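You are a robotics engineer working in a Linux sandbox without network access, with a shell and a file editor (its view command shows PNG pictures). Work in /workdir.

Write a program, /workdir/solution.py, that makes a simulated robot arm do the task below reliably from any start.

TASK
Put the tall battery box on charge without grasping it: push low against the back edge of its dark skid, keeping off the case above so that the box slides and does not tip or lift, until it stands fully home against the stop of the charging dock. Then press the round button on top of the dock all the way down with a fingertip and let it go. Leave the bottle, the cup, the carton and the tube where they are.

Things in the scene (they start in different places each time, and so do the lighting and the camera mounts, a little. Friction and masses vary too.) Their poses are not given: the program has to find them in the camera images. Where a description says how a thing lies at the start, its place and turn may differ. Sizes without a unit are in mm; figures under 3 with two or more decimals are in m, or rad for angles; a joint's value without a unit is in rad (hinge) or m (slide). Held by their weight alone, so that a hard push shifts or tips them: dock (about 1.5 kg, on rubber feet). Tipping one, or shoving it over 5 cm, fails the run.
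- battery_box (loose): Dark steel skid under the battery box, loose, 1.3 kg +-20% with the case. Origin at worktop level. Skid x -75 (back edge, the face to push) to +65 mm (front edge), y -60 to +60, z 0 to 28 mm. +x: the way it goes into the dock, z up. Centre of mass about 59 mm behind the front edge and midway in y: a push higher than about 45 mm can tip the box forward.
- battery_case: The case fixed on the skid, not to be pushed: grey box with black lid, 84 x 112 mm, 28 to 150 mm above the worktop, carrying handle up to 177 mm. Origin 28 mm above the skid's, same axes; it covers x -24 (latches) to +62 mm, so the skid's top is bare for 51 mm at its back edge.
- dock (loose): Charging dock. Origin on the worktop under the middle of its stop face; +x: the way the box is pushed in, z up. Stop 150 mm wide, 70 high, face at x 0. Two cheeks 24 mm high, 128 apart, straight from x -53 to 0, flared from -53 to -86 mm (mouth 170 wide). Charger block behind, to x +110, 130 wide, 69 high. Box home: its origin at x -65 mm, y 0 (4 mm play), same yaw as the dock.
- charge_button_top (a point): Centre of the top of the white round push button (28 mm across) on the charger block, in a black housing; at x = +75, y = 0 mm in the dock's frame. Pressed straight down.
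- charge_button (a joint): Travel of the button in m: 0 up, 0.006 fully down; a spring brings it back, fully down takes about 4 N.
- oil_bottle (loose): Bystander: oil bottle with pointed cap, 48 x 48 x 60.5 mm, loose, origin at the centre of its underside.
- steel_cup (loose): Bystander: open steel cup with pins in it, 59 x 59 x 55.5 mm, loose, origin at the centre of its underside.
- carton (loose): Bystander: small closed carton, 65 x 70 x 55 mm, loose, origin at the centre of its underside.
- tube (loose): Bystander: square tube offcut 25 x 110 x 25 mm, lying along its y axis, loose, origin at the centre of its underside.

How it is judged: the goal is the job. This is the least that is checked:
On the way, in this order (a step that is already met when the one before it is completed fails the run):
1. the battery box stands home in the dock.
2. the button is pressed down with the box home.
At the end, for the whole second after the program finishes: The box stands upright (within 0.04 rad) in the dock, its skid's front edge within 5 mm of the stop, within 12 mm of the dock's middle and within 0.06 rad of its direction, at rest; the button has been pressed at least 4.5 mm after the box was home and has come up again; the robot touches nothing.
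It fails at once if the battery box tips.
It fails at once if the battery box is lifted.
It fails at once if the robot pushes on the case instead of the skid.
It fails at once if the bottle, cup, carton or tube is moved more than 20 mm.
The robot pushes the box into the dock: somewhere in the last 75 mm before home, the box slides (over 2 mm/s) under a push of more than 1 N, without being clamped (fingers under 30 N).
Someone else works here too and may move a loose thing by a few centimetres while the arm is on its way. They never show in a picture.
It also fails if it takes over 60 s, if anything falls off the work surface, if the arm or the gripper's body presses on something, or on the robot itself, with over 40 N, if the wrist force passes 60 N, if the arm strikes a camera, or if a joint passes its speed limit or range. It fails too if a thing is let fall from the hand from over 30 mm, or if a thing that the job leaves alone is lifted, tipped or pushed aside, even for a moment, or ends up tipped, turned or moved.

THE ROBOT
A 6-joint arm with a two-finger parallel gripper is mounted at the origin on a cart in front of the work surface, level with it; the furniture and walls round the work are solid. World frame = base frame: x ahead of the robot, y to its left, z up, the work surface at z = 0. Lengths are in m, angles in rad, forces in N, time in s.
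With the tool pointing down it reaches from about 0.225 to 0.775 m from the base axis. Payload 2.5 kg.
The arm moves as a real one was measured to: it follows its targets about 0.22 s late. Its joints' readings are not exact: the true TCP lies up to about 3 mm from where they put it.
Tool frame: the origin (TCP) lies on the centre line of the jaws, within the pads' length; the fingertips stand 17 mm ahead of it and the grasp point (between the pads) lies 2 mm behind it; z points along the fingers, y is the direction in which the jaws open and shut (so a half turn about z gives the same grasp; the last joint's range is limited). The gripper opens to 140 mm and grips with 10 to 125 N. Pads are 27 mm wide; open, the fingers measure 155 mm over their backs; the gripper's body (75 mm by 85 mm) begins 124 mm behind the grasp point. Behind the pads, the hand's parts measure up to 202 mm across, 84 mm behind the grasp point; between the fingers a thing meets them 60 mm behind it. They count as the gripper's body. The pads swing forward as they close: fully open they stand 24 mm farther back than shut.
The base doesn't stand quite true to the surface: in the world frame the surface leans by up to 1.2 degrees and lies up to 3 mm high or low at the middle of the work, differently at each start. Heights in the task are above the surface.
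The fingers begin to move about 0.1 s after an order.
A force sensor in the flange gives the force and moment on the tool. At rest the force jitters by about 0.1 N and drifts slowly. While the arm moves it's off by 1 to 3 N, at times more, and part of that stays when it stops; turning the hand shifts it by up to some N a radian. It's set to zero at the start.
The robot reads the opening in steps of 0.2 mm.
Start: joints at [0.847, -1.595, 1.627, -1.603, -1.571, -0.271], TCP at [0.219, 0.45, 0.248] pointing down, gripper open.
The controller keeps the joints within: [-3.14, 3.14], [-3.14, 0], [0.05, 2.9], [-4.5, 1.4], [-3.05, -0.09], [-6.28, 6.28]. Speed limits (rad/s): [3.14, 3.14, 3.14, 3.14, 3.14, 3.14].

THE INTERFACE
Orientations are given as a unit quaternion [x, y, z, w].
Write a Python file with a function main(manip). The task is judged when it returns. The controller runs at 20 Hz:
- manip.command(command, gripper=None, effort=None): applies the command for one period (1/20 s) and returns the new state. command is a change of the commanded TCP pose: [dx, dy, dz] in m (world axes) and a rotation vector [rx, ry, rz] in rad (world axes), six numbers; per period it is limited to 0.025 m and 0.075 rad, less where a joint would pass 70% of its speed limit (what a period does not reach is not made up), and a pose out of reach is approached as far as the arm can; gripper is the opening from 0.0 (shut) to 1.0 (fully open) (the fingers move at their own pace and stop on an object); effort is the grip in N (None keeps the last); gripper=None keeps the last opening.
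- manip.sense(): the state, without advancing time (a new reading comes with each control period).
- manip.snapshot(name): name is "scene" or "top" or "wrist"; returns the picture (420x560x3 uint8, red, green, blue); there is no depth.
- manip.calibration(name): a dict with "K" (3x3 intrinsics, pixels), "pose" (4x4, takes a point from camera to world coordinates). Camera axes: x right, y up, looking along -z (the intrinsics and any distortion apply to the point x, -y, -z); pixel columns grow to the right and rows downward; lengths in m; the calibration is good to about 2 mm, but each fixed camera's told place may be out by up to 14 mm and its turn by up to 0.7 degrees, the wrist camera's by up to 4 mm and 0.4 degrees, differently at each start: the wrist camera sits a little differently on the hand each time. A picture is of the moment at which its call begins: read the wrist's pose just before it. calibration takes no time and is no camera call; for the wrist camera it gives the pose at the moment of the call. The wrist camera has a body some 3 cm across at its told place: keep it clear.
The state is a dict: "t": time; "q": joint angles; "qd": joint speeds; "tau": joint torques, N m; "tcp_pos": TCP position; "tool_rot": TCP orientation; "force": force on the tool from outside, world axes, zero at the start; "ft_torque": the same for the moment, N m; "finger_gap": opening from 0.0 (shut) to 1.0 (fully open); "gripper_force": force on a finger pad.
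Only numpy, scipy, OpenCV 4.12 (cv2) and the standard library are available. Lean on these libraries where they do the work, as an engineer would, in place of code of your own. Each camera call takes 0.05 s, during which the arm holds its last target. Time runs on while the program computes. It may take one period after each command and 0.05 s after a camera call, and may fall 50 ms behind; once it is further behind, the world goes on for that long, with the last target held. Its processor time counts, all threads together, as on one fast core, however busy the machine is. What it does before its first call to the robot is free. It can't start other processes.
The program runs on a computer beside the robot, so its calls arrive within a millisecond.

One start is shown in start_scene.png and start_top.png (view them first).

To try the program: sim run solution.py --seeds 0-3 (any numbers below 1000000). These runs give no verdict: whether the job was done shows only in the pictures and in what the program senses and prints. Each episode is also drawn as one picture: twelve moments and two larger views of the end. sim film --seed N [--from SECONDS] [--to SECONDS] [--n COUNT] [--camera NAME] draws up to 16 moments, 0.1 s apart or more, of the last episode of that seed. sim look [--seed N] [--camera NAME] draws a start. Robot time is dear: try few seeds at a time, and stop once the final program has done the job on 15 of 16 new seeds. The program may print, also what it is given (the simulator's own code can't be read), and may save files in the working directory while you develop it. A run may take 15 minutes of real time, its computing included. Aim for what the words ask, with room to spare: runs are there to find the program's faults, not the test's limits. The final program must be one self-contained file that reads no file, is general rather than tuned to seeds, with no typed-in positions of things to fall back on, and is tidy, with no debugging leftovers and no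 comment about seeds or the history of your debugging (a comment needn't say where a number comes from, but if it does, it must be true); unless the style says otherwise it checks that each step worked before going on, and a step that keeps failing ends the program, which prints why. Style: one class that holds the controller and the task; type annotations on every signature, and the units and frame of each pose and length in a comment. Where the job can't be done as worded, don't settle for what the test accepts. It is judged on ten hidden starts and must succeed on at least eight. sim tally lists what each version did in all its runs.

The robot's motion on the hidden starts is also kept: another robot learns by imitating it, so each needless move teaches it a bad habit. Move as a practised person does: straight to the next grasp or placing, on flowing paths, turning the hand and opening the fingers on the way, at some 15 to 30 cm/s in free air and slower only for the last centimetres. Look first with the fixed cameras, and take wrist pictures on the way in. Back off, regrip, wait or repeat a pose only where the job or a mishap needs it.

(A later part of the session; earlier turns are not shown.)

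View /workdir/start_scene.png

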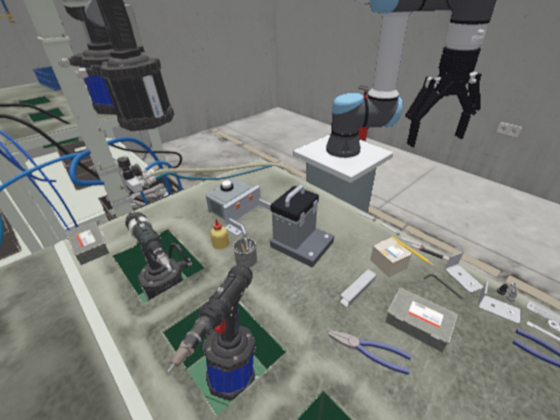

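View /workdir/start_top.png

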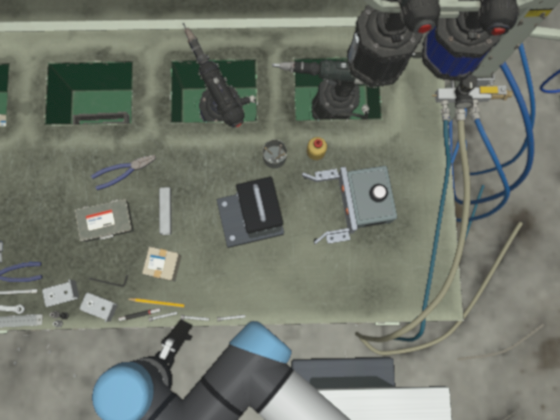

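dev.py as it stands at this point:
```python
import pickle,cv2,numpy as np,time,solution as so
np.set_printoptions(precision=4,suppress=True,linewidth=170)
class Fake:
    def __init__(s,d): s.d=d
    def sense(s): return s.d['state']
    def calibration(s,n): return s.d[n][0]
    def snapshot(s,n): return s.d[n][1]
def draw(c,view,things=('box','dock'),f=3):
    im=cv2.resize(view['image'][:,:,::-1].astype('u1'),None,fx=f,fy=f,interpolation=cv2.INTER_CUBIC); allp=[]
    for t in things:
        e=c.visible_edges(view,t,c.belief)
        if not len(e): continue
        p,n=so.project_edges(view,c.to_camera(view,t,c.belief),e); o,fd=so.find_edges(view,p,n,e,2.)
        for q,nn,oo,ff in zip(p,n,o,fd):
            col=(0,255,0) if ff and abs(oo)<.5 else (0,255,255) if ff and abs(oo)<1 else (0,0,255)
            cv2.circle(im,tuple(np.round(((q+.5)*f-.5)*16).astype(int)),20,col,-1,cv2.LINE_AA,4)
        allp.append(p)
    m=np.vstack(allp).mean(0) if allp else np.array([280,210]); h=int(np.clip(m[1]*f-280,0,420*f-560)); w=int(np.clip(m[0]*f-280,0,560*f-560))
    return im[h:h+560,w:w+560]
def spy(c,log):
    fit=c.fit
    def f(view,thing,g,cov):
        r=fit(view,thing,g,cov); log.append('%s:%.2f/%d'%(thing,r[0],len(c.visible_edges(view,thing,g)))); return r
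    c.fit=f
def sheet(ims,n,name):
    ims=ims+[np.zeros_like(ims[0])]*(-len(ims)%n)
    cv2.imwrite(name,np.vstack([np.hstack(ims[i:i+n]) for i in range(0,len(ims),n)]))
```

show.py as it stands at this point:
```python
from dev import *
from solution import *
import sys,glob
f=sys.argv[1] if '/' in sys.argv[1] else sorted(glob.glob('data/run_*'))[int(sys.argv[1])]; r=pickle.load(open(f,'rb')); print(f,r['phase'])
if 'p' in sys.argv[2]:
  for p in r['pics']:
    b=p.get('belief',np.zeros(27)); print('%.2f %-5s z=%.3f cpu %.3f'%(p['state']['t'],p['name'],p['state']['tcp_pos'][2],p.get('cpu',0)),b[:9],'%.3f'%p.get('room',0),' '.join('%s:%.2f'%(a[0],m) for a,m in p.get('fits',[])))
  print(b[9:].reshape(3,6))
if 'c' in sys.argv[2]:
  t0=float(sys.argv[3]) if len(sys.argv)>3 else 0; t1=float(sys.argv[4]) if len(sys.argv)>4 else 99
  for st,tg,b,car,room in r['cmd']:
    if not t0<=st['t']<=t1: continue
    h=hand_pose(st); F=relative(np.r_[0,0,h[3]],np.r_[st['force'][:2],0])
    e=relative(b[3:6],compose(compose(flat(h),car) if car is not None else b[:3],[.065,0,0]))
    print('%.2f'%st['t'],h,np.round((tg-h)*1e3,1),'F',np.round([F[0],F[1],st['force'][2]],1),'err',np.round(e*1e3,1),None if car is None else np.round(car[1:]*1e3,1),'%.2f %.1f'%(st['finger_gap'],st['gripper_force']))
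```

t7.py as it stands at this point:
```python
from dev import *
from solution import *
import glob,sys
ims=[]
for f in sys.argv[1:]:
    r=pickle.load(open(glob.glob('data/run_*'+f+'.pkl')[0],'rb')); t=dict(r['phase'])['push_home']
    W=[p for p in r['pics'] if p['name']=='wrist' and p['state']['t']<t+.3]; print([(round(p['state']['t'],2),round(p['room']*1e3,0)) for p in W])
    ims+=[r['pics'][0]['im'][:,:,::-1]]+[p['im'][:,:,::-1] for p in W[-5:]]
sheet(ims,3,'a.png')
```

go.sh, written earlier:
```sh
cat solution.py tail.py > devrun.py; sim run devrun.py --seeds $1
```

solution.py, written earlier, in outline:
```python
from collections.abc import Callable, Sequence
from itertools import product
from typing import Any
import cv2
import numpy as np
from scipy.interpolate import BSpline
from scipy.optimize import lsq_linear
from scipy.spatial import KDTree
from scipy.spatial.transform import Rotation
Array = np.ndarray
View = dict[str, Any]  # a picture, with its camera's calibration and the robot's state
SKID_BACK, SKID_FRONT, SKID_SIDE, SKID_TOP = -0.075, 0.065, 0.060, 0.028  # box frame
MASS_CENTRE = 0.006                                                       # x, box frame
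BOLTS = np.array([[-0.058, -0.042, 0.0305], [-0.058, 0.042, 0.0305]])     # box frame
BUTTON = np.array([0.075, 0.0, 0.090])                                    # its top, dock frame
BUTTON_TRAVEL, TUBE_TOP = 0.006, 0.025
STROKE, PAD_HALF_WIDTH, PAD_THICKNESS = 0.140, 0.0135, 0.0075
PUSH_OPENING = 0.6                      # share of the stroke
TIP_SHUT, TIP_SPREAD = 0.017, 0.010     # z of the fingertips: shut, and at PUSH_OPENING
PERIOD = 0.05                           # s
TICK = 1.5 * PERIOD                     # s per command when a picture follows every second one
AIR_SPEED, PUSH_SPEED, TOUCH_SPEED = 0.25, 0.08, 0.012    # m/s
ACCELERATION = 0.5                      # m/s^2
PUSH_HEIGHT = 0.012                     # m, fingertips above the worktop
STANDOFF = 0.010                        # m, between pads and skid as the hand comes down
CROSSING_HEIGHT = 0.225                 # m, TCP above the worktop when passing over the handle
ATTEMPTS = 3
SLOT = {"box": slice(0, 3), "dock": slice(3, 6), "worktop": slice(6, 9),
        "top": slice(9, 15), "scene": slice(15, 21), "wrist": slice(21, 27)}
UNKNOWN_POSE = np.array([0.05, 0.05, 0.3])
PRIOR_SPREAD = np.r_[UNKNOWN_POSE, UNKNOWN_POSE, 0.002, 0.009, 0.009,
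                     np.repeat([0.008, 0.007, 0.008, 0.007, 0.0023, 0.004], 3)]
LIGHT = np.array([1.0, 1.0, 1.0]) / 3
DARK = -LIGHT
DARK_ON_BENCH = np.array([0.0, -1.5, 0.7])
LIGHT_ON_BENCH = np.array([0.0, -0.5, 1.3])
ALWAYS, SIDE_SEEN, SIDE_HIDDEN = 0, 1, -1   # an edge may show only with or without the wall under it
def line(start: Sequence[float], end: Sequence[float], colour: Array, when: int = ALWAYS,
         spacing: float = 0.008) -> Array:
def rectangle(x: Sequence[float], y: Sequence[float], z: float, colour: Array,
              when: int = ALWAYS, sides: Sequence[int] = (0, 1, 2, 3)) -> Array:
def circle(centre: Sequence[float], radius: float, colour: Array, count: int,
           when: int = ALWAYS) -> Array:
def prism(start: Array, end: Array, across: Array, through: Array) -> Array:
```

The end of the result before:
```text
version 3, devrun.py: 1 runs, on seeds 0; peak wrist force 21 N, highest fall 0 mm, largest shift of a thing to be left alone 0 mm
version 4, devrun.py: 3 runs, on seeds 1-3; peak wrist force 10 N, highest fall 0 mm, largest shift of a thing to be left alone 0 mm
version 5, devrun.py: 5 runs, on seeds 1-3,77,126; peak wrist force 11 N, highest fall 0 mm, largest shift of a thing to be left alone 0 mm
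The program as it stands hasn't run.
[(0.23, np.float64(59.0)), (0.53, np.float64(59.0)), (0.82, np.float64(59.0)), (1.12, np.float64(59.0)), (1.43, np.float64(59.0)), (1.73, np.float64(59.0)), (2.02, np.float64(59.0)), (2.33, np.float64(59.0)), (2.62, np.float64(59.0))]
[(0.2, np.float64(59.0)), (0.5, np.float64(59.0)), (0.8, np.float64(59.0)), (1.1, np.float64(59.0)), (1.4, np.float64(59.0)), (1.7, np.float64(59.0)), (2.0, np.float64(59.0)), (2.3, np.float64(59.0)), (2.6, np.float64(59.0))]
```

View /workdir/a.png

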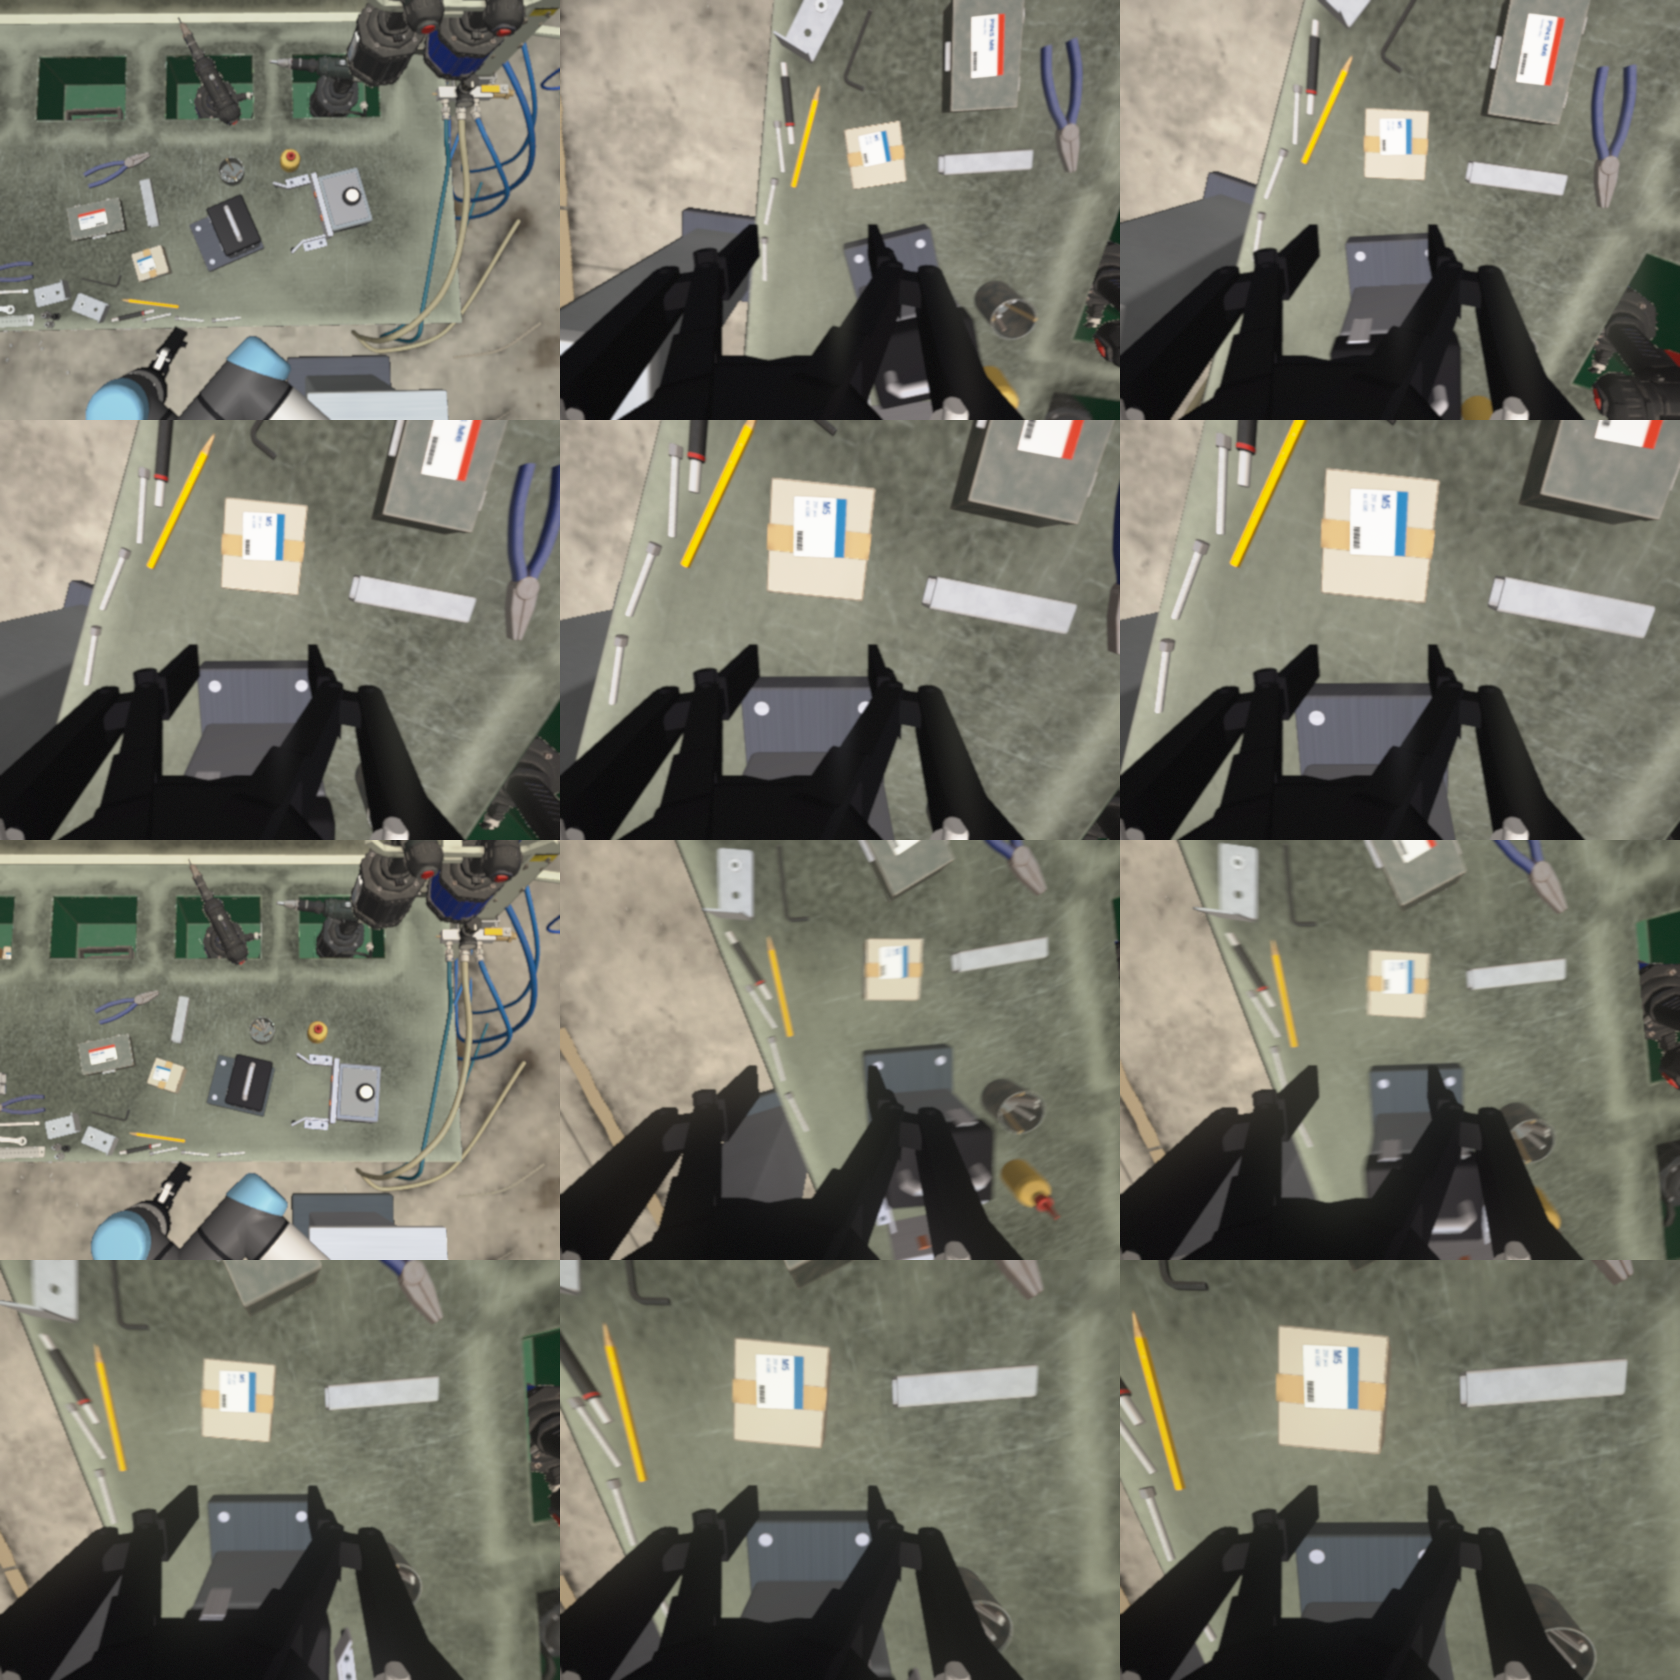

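```bash
cd /workdir; cat > t8.py <<'E'
from dev import *
import glob
ims=[]
for f,s in (('03803',2),('85818',3),('05176',126),('38617',77)):
    r=pickle.load(open(glob.glob('data/run_*'+f+'.pkl')[0],'rb'))
    T=[p for p in r['pics'] if p['name']=='top']
    ims+=[cv2.imread(f'pics/look_{s}.png'),T[0]['im'][:,:,::-1],T[3]['im'][:,:,::-1]]
sheet(ims,3,'a.png')
E
python3 t8.py
```

View /workdir/a.png

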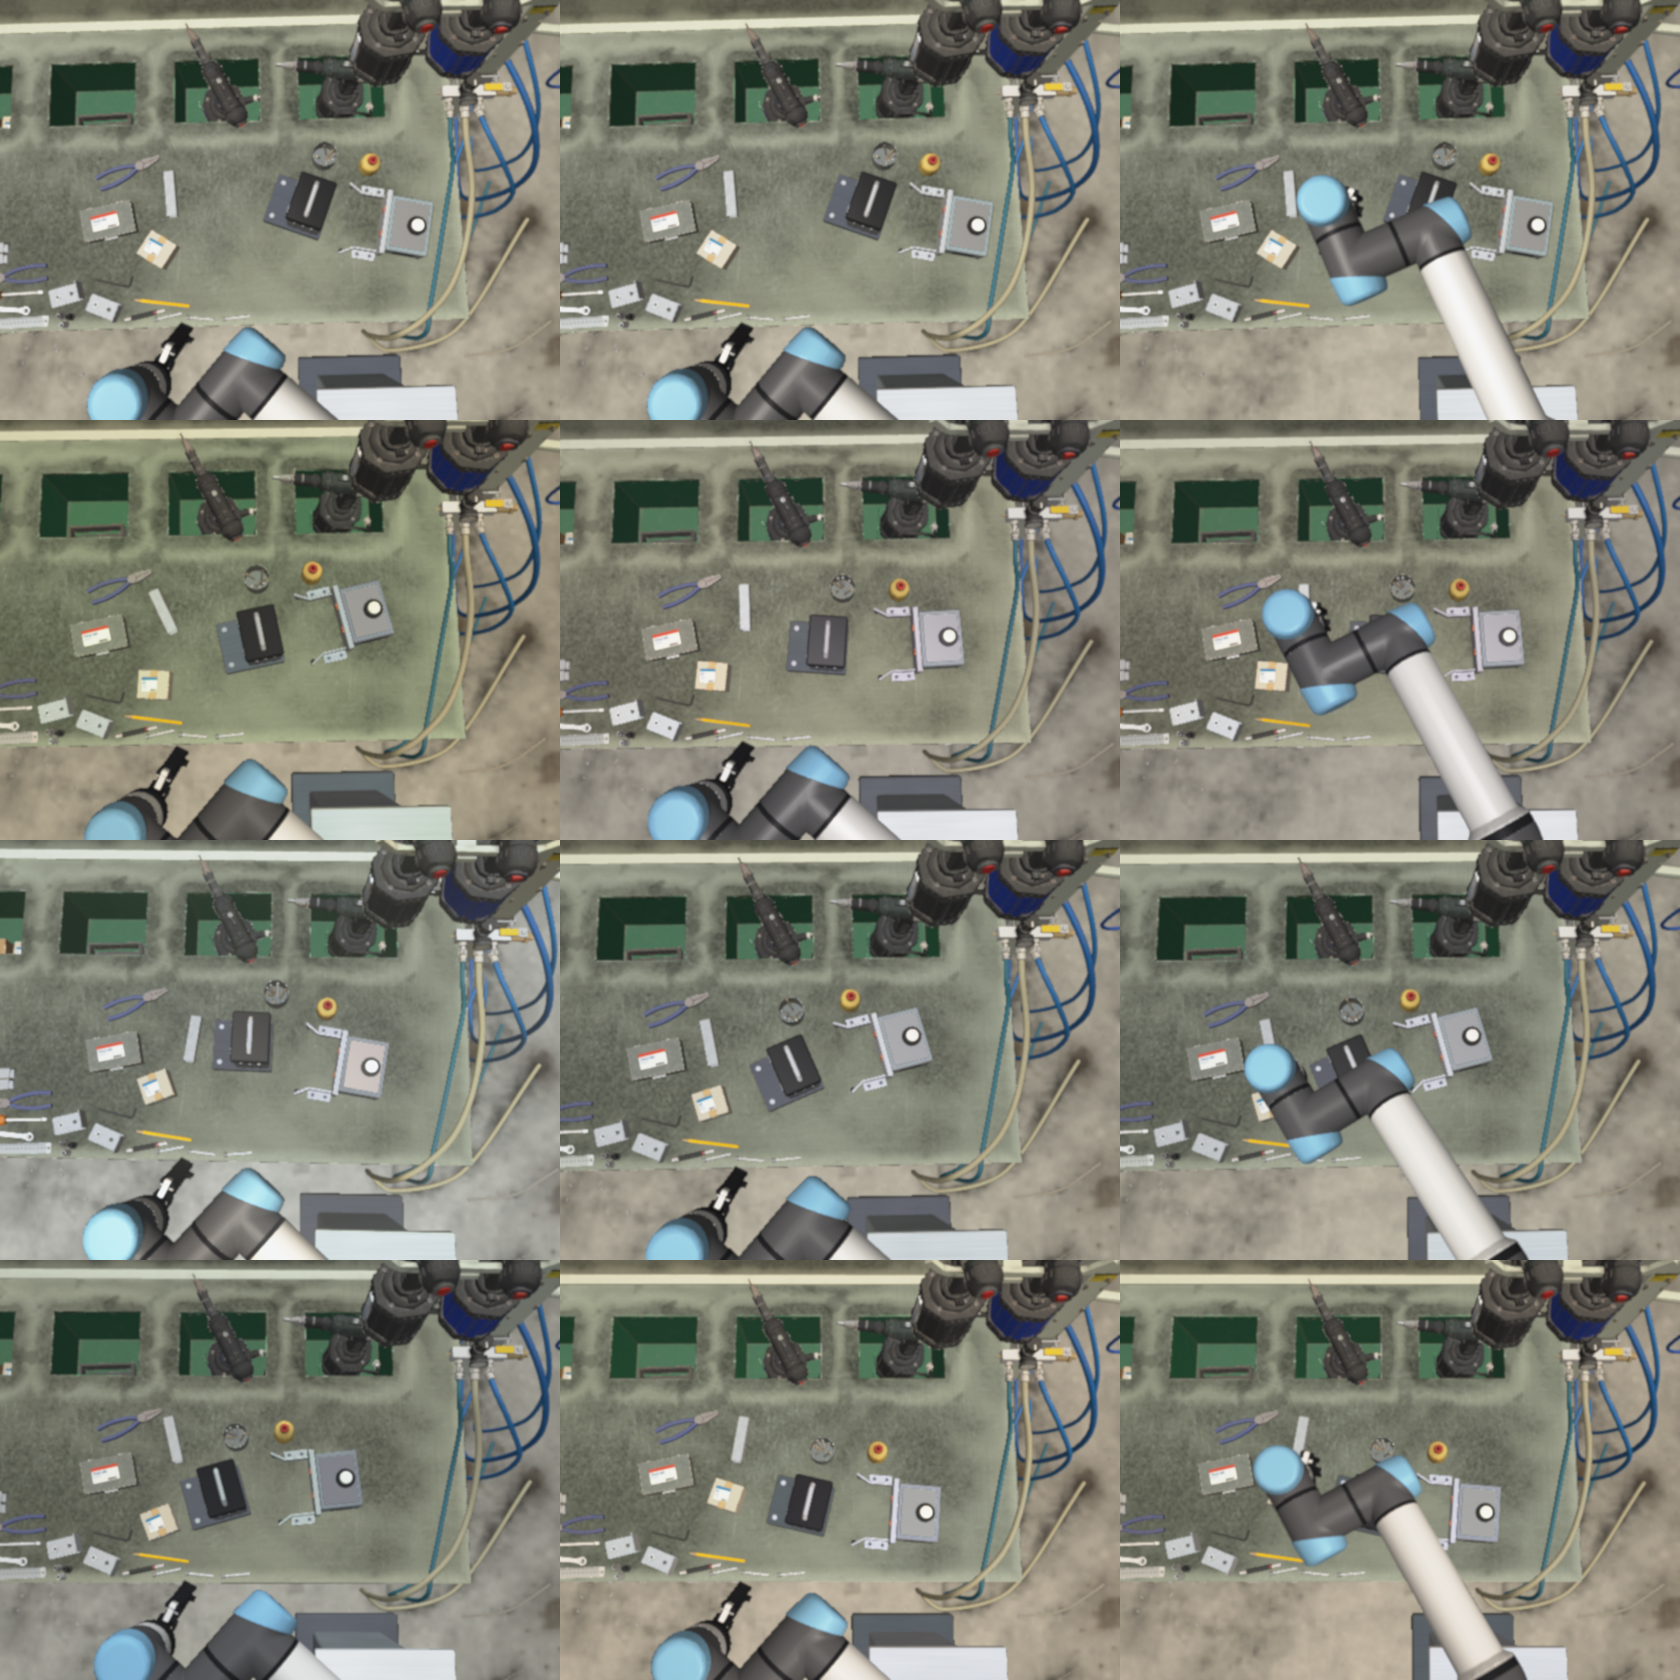

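```bash
cd /workdir; sh go.sh 66,76,81,92,119 | grep -v drawn; python3 summ.py 5; sim tally | tail -2
```

```text
seed 66: ran (11.82 s, 0.28 s of it while the program computed)
  peaks (forces smoothed over 0.04 s; joint_speed as a share of its limit): {'wrist_N': 9.89, 'joint_speed': 0.2}
  printed:
    Done: the box is home and the button has been pressed and let go.
    data/run_1799220921881.pkl [('reach_skid', 0.29), ('push_home', 2.95), ('reach_button', 6.0), ('press_button', 8.6)] 10.45 [ 0.0005 -0.0002  0.0004]
seed 76: stopped at 2.21 s: the force at the wrist passed 60 N (2.21 s, 0.13 s of it while the program computed)
  peaks (forces smoothed over 0.04 s; joint_speed as a share of its limit): {'wrist_N': 67.22, 'joint_speed': 0.3}
  printed:
    data/run_1799220902315.pkl [('reach_skid', 0.28)] 2.18 [-0.1565  0.0052  0.1685]
seed 81: ran (11.88 s, 0.28 s of it while the program computed)
  peaks (forces smoothed over 0.04 s; joint_speed as a share of its limit): {'wrist_N': 9.38, 'joint_speed': 0.2}
  printed:
    Done: the box is home and the button has been pressed and let go.
    data/run_1799220921804.pkl [('reach_skid', 0.38), ('push_home', 2.98), ('reach_button', 6.18), ('press_button', 8.83)] 10.58 [-0.0008 -0.0009  0.0016]
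seed 92: ran (12.38 s, 0.13 s of it while the program computed)
  peaks (forces smoothed over 0.04 s; joint_speed as a share of its limit): {'wrist_N': 9.56, 'joint_speed': 0.23}
  printed:
    Done: the box is home and the button has been pressed and let go.
    data/run_1799220924889.pkl [('reach_skid', 0.28), ('push_home', 3.18), ('reach_button', 6.68), ('press_button', 9.28)] 11.08 [-0.0007 -0.0011 -0.0006]
seed 119: ran (11.71 s, 0.21 s of it while the program computed)
  peaks (forces smoothed over 0.04 s; joint_speed as a share of its limit): {'wrist_N': 12.43, 'joint_speed': 0.2}
  printed:
    Done: the box is home and the button has been pressed and let go.
    data/run_1799220955406.pkl [('reach_skid', 0.36), ('push_home', 2.96), ('reach_button', 5.96), ('press_button', 8.61)] 10.41 [-0.0001  0.0003  0.0002]
5 run
02315.pkl end 2.2 ['reach_ski']
   jump t=0.23 wrist tcp [0.2187 0.4496 0.2482] [-3. -7.  6. -3. -7.  2.] [('box', 1.0), ('dock', 0.87)]
   low [('1.1', 'w', 'd', 0.79)] maxcpu 0.066
21804.pkl end 10.6 
   jump t=0.33 wrist tcp [0.2187 0.4496 0.2482] [16.  1.  8. 16.  1.  4.] [('box', 0.38), ('box', 0.99), ('dock', 1.0)]
   low [] maxcpu 0.035
   start [-147.   -8. -145.] mouth/throat y [-1.2  0.2] stop [-0.   0.2  0.9] drag med/max 2.1 2.5 slip y 0.7 yaw 7 room 57
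   button: touch-est 2.0 stroke 5.9 peak 9.5 final [-0.8 -0.9  1.6] plane [ 2.7017 16.8379 -7.9339]
21881.pkl end 10.4 
   jump t=0.24 wrist tcp [0.2187 0.4496 0.2482] [ 4. 14.  1.  4. 14.  0.] [('box', 0.26), ('box', 1.0), ('dock', 0.0)]
   low [('7.9', 'w', 'd', 0.79)] maxcpu 0.032
   start [-137.    6.  -19.] mouth/throat y [ 1.2 -0.9] stop [1.2 0.1 0.8] drag med/max 3.2 3.8 slip y 0.7 yaw 10 room 33
   button: touch-est -0.2 stroke 5.7 peak 9.7 final [ 0.5 -0.2  0.4] plane [ 0.688  -1.4241 15.9418]
24889.pkl end 11.1 
   jump t=0.23 wrist tcp [0.2187 0.4496 0.2482] [12. -5.  5. 12. -5.  2.] [('box', 0.21), ('box', 0.91), ('dock', 0.0)]
   low [] maxcpu 0.070
   start [-168.   -2. -175.] mouth/throat y [0.1 0.3] stop [0.8 0.1 2.2] drag med/max 1.8 4.1 slip y 0.7 yaw 10 room 48
   button: touch-est 1.3 stroke 5.8 peak 9.5 final [-0.7 -1.1 -0.6] plane [ 3.8233 14.3121  1.6826]
55406.pkl end 10.4 
   low [('7.7', 'w', 'd', 0.71)] maxcpu 0.045
   start [-131.  -22. -169.] mouth/throat y [-10.3  -1.4] stop [ 0.1 -0.1  1.8] drag med/max 2.5 4.7 slip y 0.3 yaw 9 room 59
   button: touch-est 2.0 stroke 6.1 peak 12.1 final [-0.1  0.3  0.2] plane [0.1037 1.6727 7.7053]
version 5, devrun.py: 10 runs, on seeds 1-3,66,76-77,81,92,119,126; peak wrist force 67 N, highest fall 0 mm, largest shift of a thing to be left alone 0 mm
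The program as it stands hasn't run.
```

```bash
cd /workdir; f=$(ls data/run_*02315.pkl); python3 show.py $f pc 1.6; python3 t7.py 02315 2>&1 | tail -1; cat > t7.py <<'E'
from dev import *
import glob,sys
r=pickle.load(open(glob.glob('data/run_*'+sys.argv[1]+'.pkl')[0],'rb')); t=float(sys.argv[2])
W=[p for p in r['pics'] if p['state']['t']<t]
sheet([cv2.resize(p['im'][110:390,100:460,::-1],None,fx=1.5,fy=1.5) for p in W[-6:]],3,'a.png')
E
python3 t7.py 02315 3; sim film --seed 76 --from 1.7 --to 2.21 --n 6 --camera wrist
```

View /workdir/a.png

```text
data/run_1799220902315.pkl [('reach_skid', 0.2833)]
0.00 top   z=0.248 cpu 0.000 [0. 0. 0. 0. 0. 0. 0. 0. 0.] 0.000 b:0.88 d:1.00
0.18 scene z=0.248 cpu 0.022 [ 0.5007  0.3965 -1.2902  0.5317  0.1771 -1.4551 -0.0004  0.0056  0.0007] inf b:0.88 d:0.89
0.23 wrist z=0.248 cpu 0.036 [ 0.4972  0.3899 -1.2842  0.5285  0.1701 -1.4529 -0.0003  0.0043 -0.005 ] 0.025 b:1.00 d:0.87
0.38 scene z=0.248 cpu 0.025 [ 0.4973  0.3899 -1.2844  0.5283  0.1701 -1.4523 -0.0003  0.004  -0.005 ] 0.025 b:0.87 d:0.89
0.53 wrist z=0.247 cpu 0.029 [ 0.4976  0.3903 -1.2835  0.5287  0.1703 -1.453  -0.0004  0.004  -0.0054] 0.026 b:1.00 d:0.92
0.68 top   z=0.243 cpu 0.029 [ 0.4974  0.3903 -1.2852  0.5287  0.1706 -1.4527 -0.0004  0.0045 -0.0049] 0.026 b:0.88 d:1.00
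0.83 wrist z=0.237 cpu 0.062 [ 0.5006  0.392  -1.2831  0.5324  0.1724 -1.4477  0.0003  0.0064 -0.0036] 0.025 p:1.00 b:1.00 d:0.94
0.98 scene z=0.228 cpu 0.048 [ 0.5006  0.3919 -1.2826  0.5323  0.1725 -1.4478  0.0002  0.0063 -0.0035] 0.025 b:0.88 d:0.89
1.13 wrist z=0.217 cpu 0.041 [ 0.5011  0.3919 -1.2837  0.5334  0.1729 -1.4471  0.0009  0.0088 -0.0021] 0.024 p:1.00 b:0.97 d:0.79
1.28 top   z=0.206 cpu 0.066 [ 0.501   0.3921 -1.2838  0.5331  0.1729 -1.4483  0.0009  0.0092 -0.0017] 0.024 b:0.92 d:1.00
1.43 wrist z=0.193 cpu 0.042 [ 0.5014  0.3913 -1.2835  0.533   0.1724 -1.4494  0.0013  0.0093 -0.0022] 0.023 p:0.96 b:1.00 d:0.00
1.58 scene z=0.178 cpu 0.028 [ 0.5013  0.3914 -1.2837  0.5329  0.1723 -1.4496  0.0014  0.0093 -0.0022] 0.023 b:0.88 d:0.89
1.73 wrist z=0.157 cpu 0.046 [ 0.5012  0.3903 -1.2826  0.5327  0.1717 -1.4503  0.0018  0.0097 -0.0032] 0.023 p:1.00 b:1.00 d:0.00
1.88 top   z=0.126 cpu 0.027 [ 0.5012  0.3903 -1.2827  0.5327  0.1717 -1.4514  0.0018  0.0096 -0.0034] 0.023 b:0.00 d:1.00
2.03 wrist z=0.090 cpu 0.059 [ 0.5005  0.39   -1.2835  0.5323  0.1716 -1.452   0.0017  0.0092 -0.0032] 0.023 p:1.00 b:1.00 d:0.00
[[ 0.0003  0.0029  0.0109 -0.0027 -0.0086  0.0014]
 [ 0.0011  0.0028 -0.0027 -0.0042  0.0047  0.0013]
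 [ 0.0021  0.0007  0.0025  0.0084  0.0017 -0.0044]]
1.68 [ 0.4492  0.4884  0.1648 -1.3508] [ 25.1  -5.3 -40.8  67.1] F [2.5 1.8 0.1] err [-157.2    5.9  165.9] None 0.60 0.0
1.73 [ 0.4569  0.488   0.1568 -1.3301] [ 18.2  -8.  -51.3  46.4] F [1.4 0.3 1.9] err [-157.2    5.9  165.9] None 0.60 0.0
1.83 [ 0.4672  0.4853  0.1362 -1.3047] [  8.2  -7.7 -49.1  22.1] F [ 2.  -0.1 -0.2] err [-156.7    5.8  167.7] None 0.60 0.0
1.88 [ 0.4701  0.4837  0.1256 -1.2976] [  5.2  -6.1 -57.3  14.9] F [-0.   0.3  0.8] err [-156.7    5.8  167.7] None 0.60 0.0
1.98 [ 0.4737  0.481   0.1017 -1.2892] [  1.7  -3.4 -47.2   6.6] F [ 1.5 -0.3 -1.4] err [-156.7    5.7  168.7] None 0.60 0.0
2.03 [ 0.4744  0.4799  0.0904 -1.287 ] [  0.9  -2.3 -46.1   4.3] F [ 2.1  1.5 -0.1] err [-156.7    5.7  168.7] None 0.60 0.0
2.13 [ 0.4752  0.4787  0.0694 -1.2845] [ -0.5  -1.5 -32.7   1. ] F [ 1.2  0.  -0.8] err [-156.5    5.2  168.5] None 0.60 0.0
2.18 [ 0.4754  0.4784  0.0615 -1.2838] [ -0.7  -1.2 -30.3   0.3] F [ 12.2 -14.9  77.8] err [-156.5    5.2  168.5] None 0.60 39.9
KeyError: 'push_home'
picture: /workdir/pics/part_0_76.png
```

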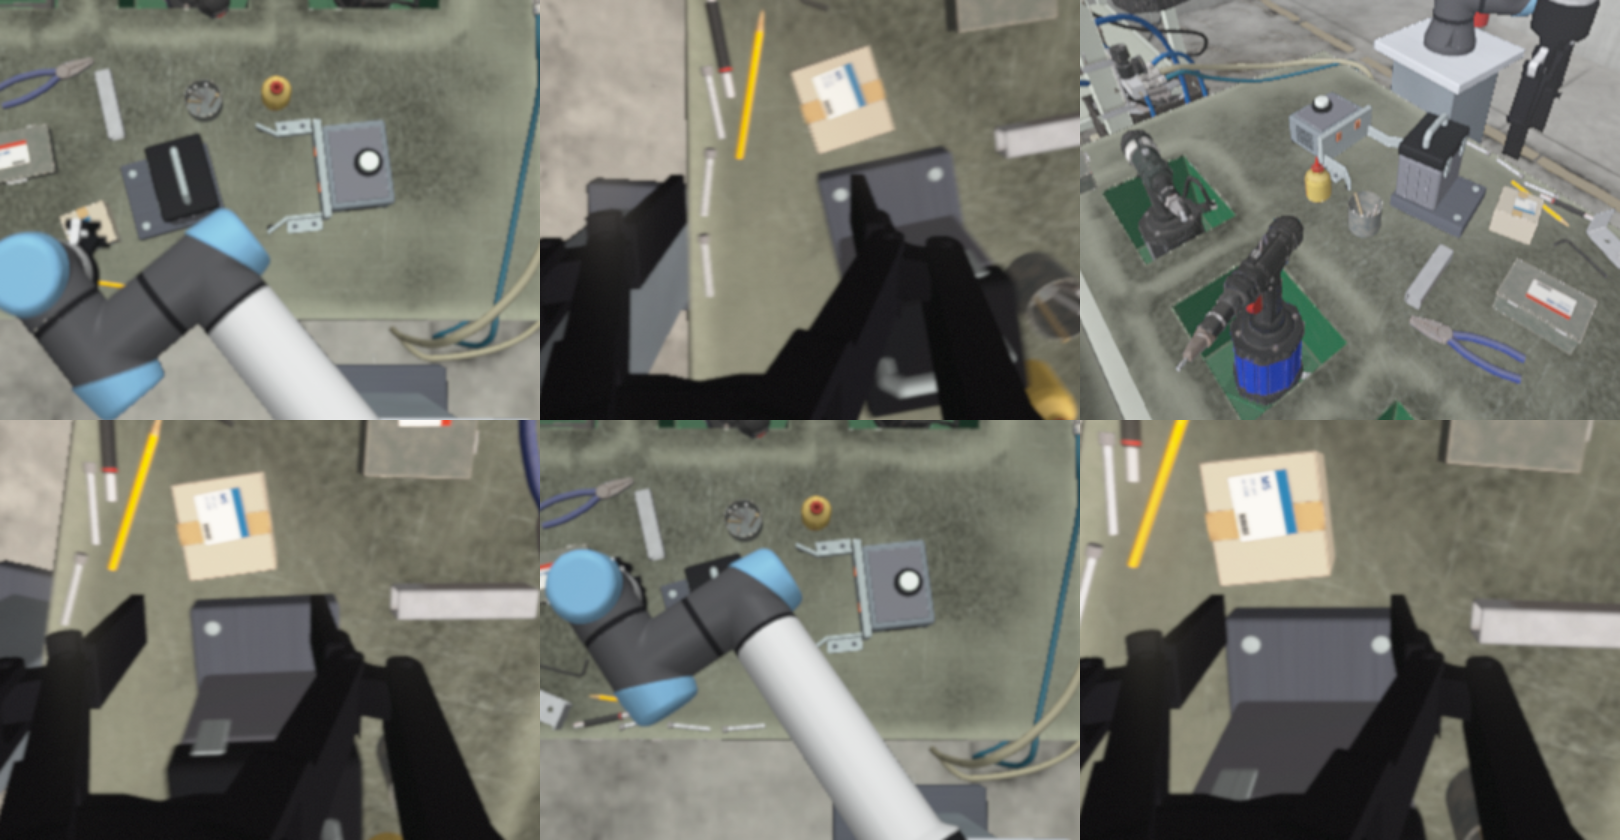

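```bash
cd /workdir; cat > t9.py <<'E'
from dev import *
import glob,sys
ims=[]
for f in sorted(glob.glob('data/run_*'))[-int(sys.argv[1]):]:
    r=pickle.load(open(f,'rb')); S=[p for p in r['pics'] if p['name']=='scene']
    d=cv2.absdiff(S[0]['im'],S[-1]['im']).max(2); im=S[-1]['im'][:,:,::-1].copy(); im[d>25,2]=255
    im=im[140:340,170:470].copy(); cv2.putText(im,f[-9:-4],(2,14),0,.5,(255,255,255)); ims.append(im)
sheet(ims,5,'a.png')
E
python3 t9.py 14
```

View /workdir/a.png

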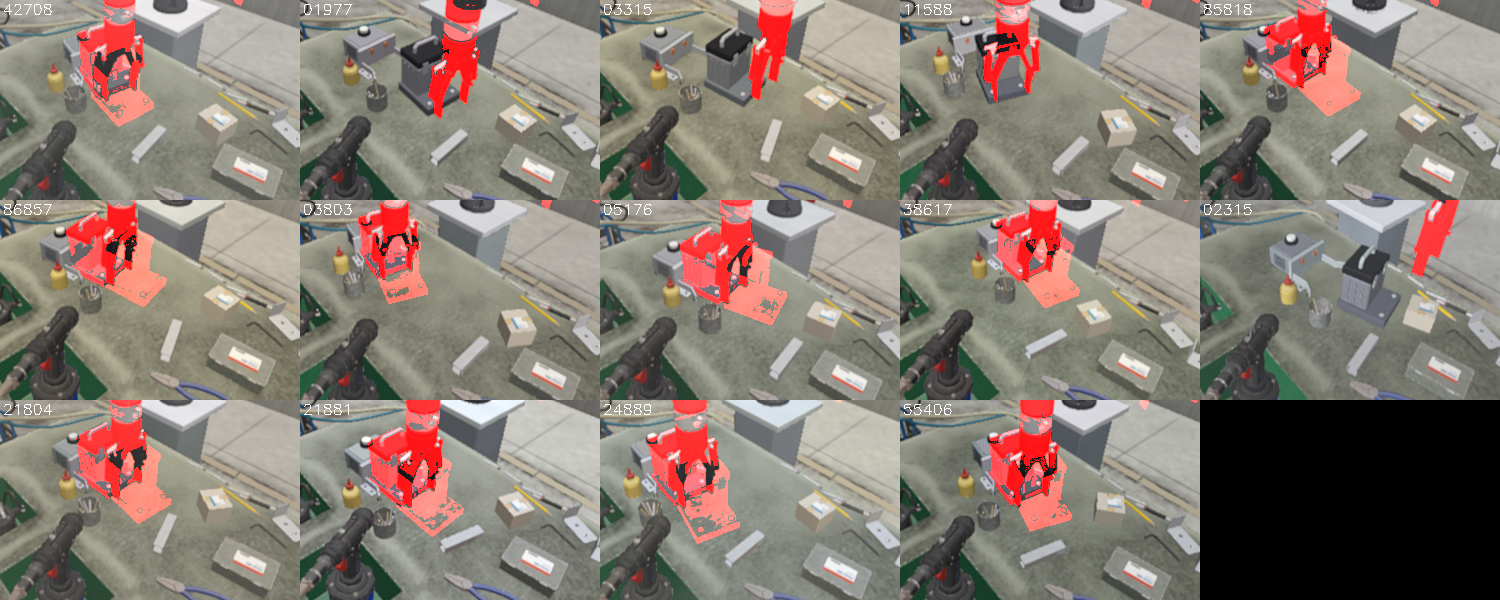

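```bash
cd /workdir; cat > t10.py <<'E'
from dev import *
import glob,sys
ims=[]
for f in sorted(glob.glob('data/run_*'))[-int(sys.argv[1]):]:
    r=pickle.load(open(f,'rb'))
    for p in r['pics']:
        low=[(a,m) for a,m in dict(p.get('fits',[])).items() if 0<m<.8]
        if low and 'belief' in p:
            c=so.BatteryCharger(Fake({'state':p['state'],p['name']:(p['cal'],p['im'])})); c.belief=p['belief']; c.middle=p['middle']
            im=draw(c,c.snap(p['name']),[low[0][0]]).copy(); cv2.putText(im,'%s %.1f %s'%(f[-9:-4],p['state']['t'],p['fits']),(2,14),0,.45,(255,255,255)); ims.append(im)
sheet(ims[:12],3,'a.png')
E
python3 t10.py 10
```

View /workdir/a.png

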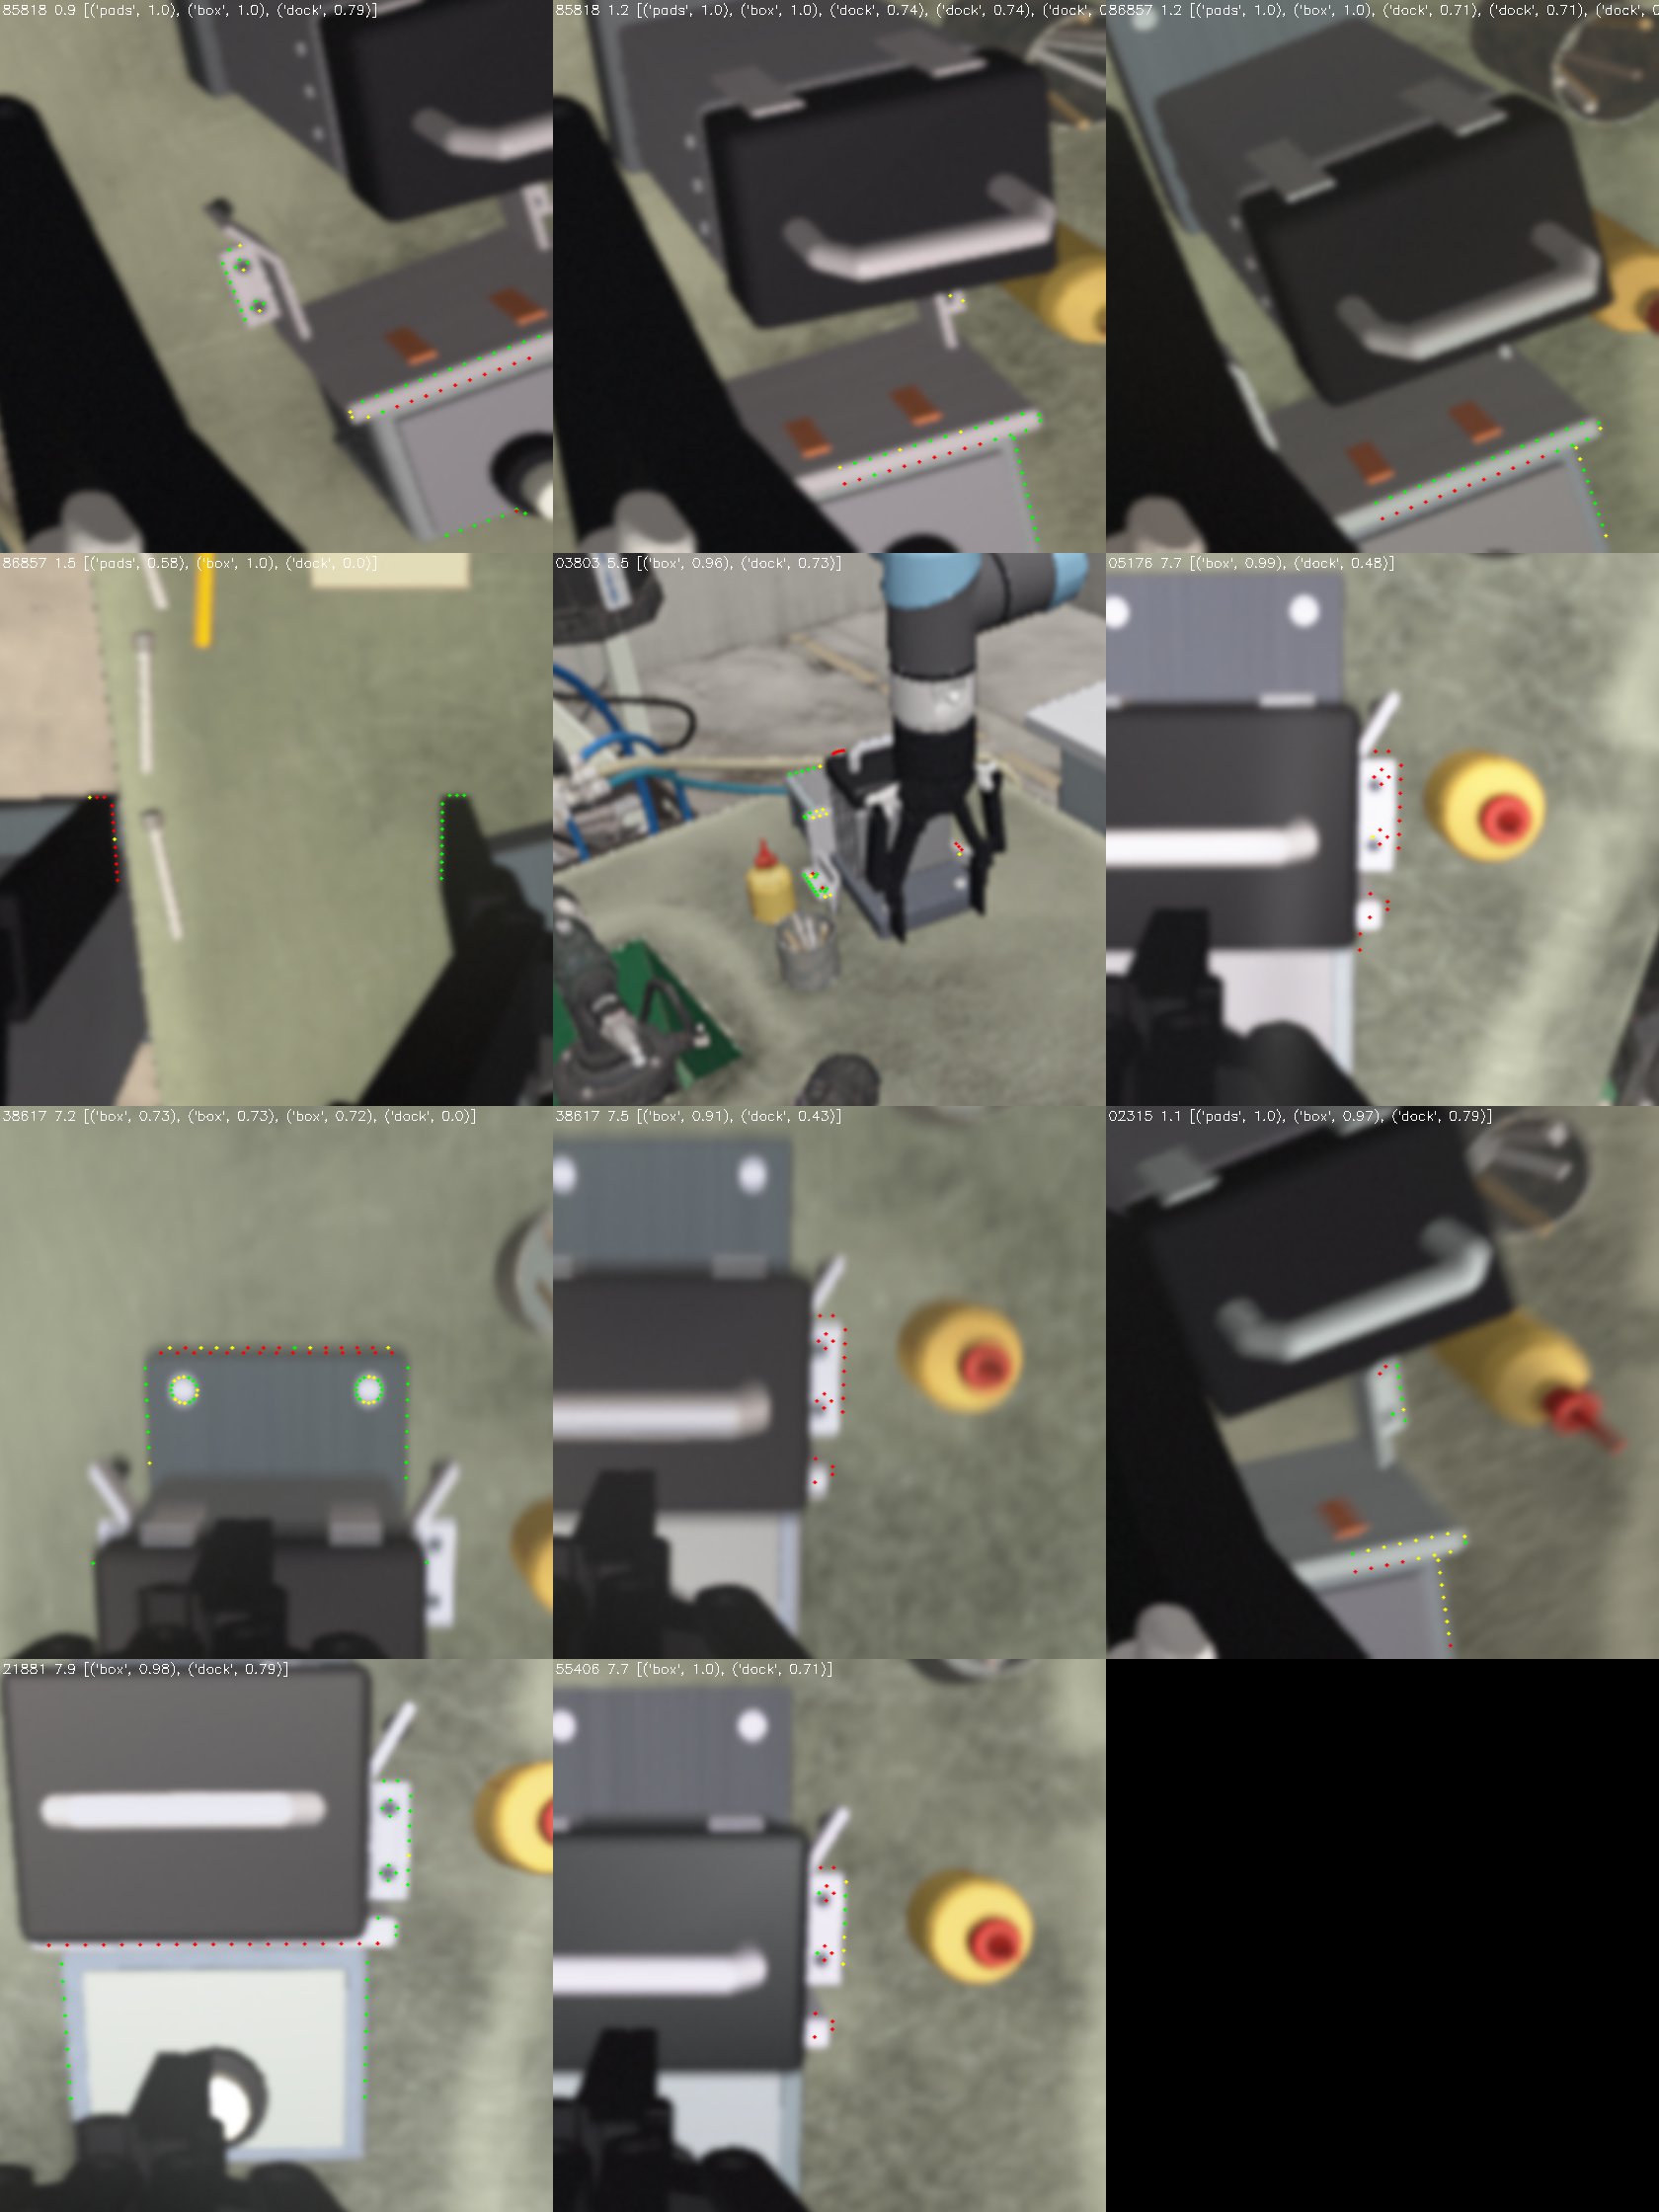

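```bash
cd /workdir; cat > t11.py <<'E'
from dev import *
from solution import *
import glob,sys
np.set_printoptions(precision=1,linewidth=200)
for f in sorted(glob.glob('data/run_*'))[-int(sys.argv[1]):]:
    r=pickle.load(open(f,'rb')); ph=dict(r['phase'])
    if 'reach_button' not in ph: continue
    C=[c for c in r['cmd'] if ph['reach_button']-1.0<c[0]['t']<ph['reach_button']+.25]; d=C[0][2][3:6]
    x=np.array([relative(d,flat(hand_pose(c[0])))[0]+.1535 for c in C])*1e3
    F=np.array([-(c[0]['force'][:2]@[np.cos(d[2]),np.sin(d[2])]) for c in C])
    print(f[-9:],'dock moved',relative(d,r['cmd'][-1][2][3:6])*1e3); print('  x',x);print('  F',F-np.median(F[:6]));print('  g',np.array([c[0]['gripper_force']*2 for c in C]))
E
python3 t11.py 10
```

```text
85818.pkl dock moved [ 2.  -0.5  0.4]
  x [-15.5 -13.6 -10.2  -8.8  -6.6  -5.7  -4.1  -3.5  -2.1  -1.6  -0.3   0.1   0.8   1.    0.2  -1. ]
  F [-0.1  0.1 -0.   0.  -0.3  0.   0.4  0.6  0.5  0.6  0.5  4.1  6.2  5.1 -2.7 -2.7]
  g [2.3 2.5 2.3 2.5 2.5 2.6 2.5 2.6 2.6 2.7 2.6 5.9 8.3 7.5 0.  0. ]
86857.pkl dock moved [ 2.  -1.2 -0.3]
  x [-15.8 -13.8 -10.4  -9.1  -6.8  -5.9  -4.3  -3.6  -2.3  -1.7  -0.5   0.1   0.8   1.1   1.3   1.   -1.5]
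  F [-0.7  0.1  0.1  0.5 -0.1 -0.2 -0.3  0.3 -0.1  0.3 -0.2  0.   6.6  6.7  5.2 -0.2 -3. ]
  g [2.8 3.1 2.9 3.1 3.  3.2 3.1 3.2 3.2 3.3 3.2 3.3 9.2 9.4 8.7 3.  0. ]
03803.pkl dock moved [ 1.6 -0.  -2.4]
  x [-11.4  -9.9  -7.4  -6.5  -4.7  -4.   -2.7  -2.1  -0.8  -0.2   1.    1.4   2.    2.2   1.4   0.3]
  F [-0.   0.  -0.2 -0.2  0.   0.  -0.2  0.3  0.2  0.5  0.2  3.4  6.1  5.2 -3.5 -3.8]
  g [2.7 2.9 2.9 3.  2.9 3.  3.  3.1 3.  3.1 3.1 6.3 9.2 8.6 0.  0. ]
05176.pkl dock moved [ 3.5 -2.3 -4.4]
  x [-9.7 -8.4 -6.3 -5.4 -3.9 -3.2 -1.9 -1.3 -0.1  0.5  1.5  1.7  2.7  3.   2.1  0.8]
  F [-0.   0.  -0.   0.1  0.1 -0.7 -0.1  0.3  0.5  0.4  3.8  5.8  6.5  4.7 -1.5 -2.5]
  g [2.2 2.3 2.2 2.3 2.3 2.4 2.3 2.4 2.3 2.4 5.9 7.7 8.4 7.3 0.  0. ]
38617.pkl dock moved [ 1.6 -1.8 -0.9]
  x [-16.5 -14.4 -10.9  -9.5  -7.1  -6.2  -4.6  -3.9  -2.5  -1.9  -0.7  -0.5   0.4   0.6  -0.2  -1.4]
  F [-0.8 -0.  -0.4  0.1  0.   0.3 -0.3 -0.2  0.3  0.7  0.   6.1  6.8  5.  -3.5 -4.1]
  g [2.8 3.  3.  3.2 3.2 3.3 3.2 3.3 3.3 3.4 4.  9.1 9.8 8.6 0.  0. ]
21804.pkl dock moved [ 2.1  0.5 -2. ]
  x [-15.3 -13.4 -10.   -8.7  -6.5  -5.6  -4.   -3.4  -2.1  -1.5  -0.2   0.    0.9   1.2   0.3  -1. ]
  F [-0.5 -0.  -0.3  0.   0.   0.2  0.5  0.1 -0.2 -0.1 -0.2  4.5  4.5  2.7 -2.8 -3.1]
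  g [1.9 2.2 2.1 2.2 2.2 2.3 2.3 2.4 2.3 2.4 3.  6.8 7.2 6.1 0.  0. ]
21881.pkl dock moved [ 1.7 -0.   1.5]
  x [-14.3 -12.5  -9.4  -8.2  -6.1  -5.3  -3.8  -3.2  -1.9  -1.3  -0.1   0.5   1.2   1.5   1.7   1.3  -1. ]
  F [-0.8  0.  -0.   0.1 -0.2  0.5 -0.   0.2  0.6  0.9  0.7  0.3  5.8  7.   5.4  0.5 -3.6]
  g [2.9 3.2 3.1 3.2 3.2 3.3 3.3 3.4 3.4 3.5 3.3 3.4 8.6 9.6 8.9 3.7 0. ]
24889.pkl dock moved [2.2 0.8 2.3]
  x [-16.9 -14.8 -11.1  -9.7  -7.2  -6.2  -4.6  -3.8  -2.5  -1.9  -0.6  -0.    0.9   1.1   1.4   1.1  -1.5]
  F [ 0.1 -0.1 -0.2 -0.5  0.1  0.1  0.4  0.7  0.8  0.7  0.1  0.5  5.1  6.   4.2 -0.1 -1.6]
  g [1.6 1.8 1.8 1.9 1.8 1.9 1.9 1.9 1.8 1.9 1.8 1.9 6.3 6.9 5.8 1.5 0. ]
55406.pkl dock moved [ 1.7 -0.6 -1.6]
  x [-16.3 -14.2 -10.7  -9.3  -6.9  -6.   -4.3  -3.7  -2.3  -1.7  -0.5   0.1   0.6   0.9   0.1  -1.1]
  F [-0.2  0.3 -0.5 -0.2  0.2  0.2  0.2  0.6  0.8  1.   0.4  2.2  6.4  4.7 -2.1 -2.9]
  g [2.3 2.5 2.3 2.5 2.5 2.6 2.5 2.6 2.6 2.7 2.6 4.3 8.3 7.2 0.  0. ]
```

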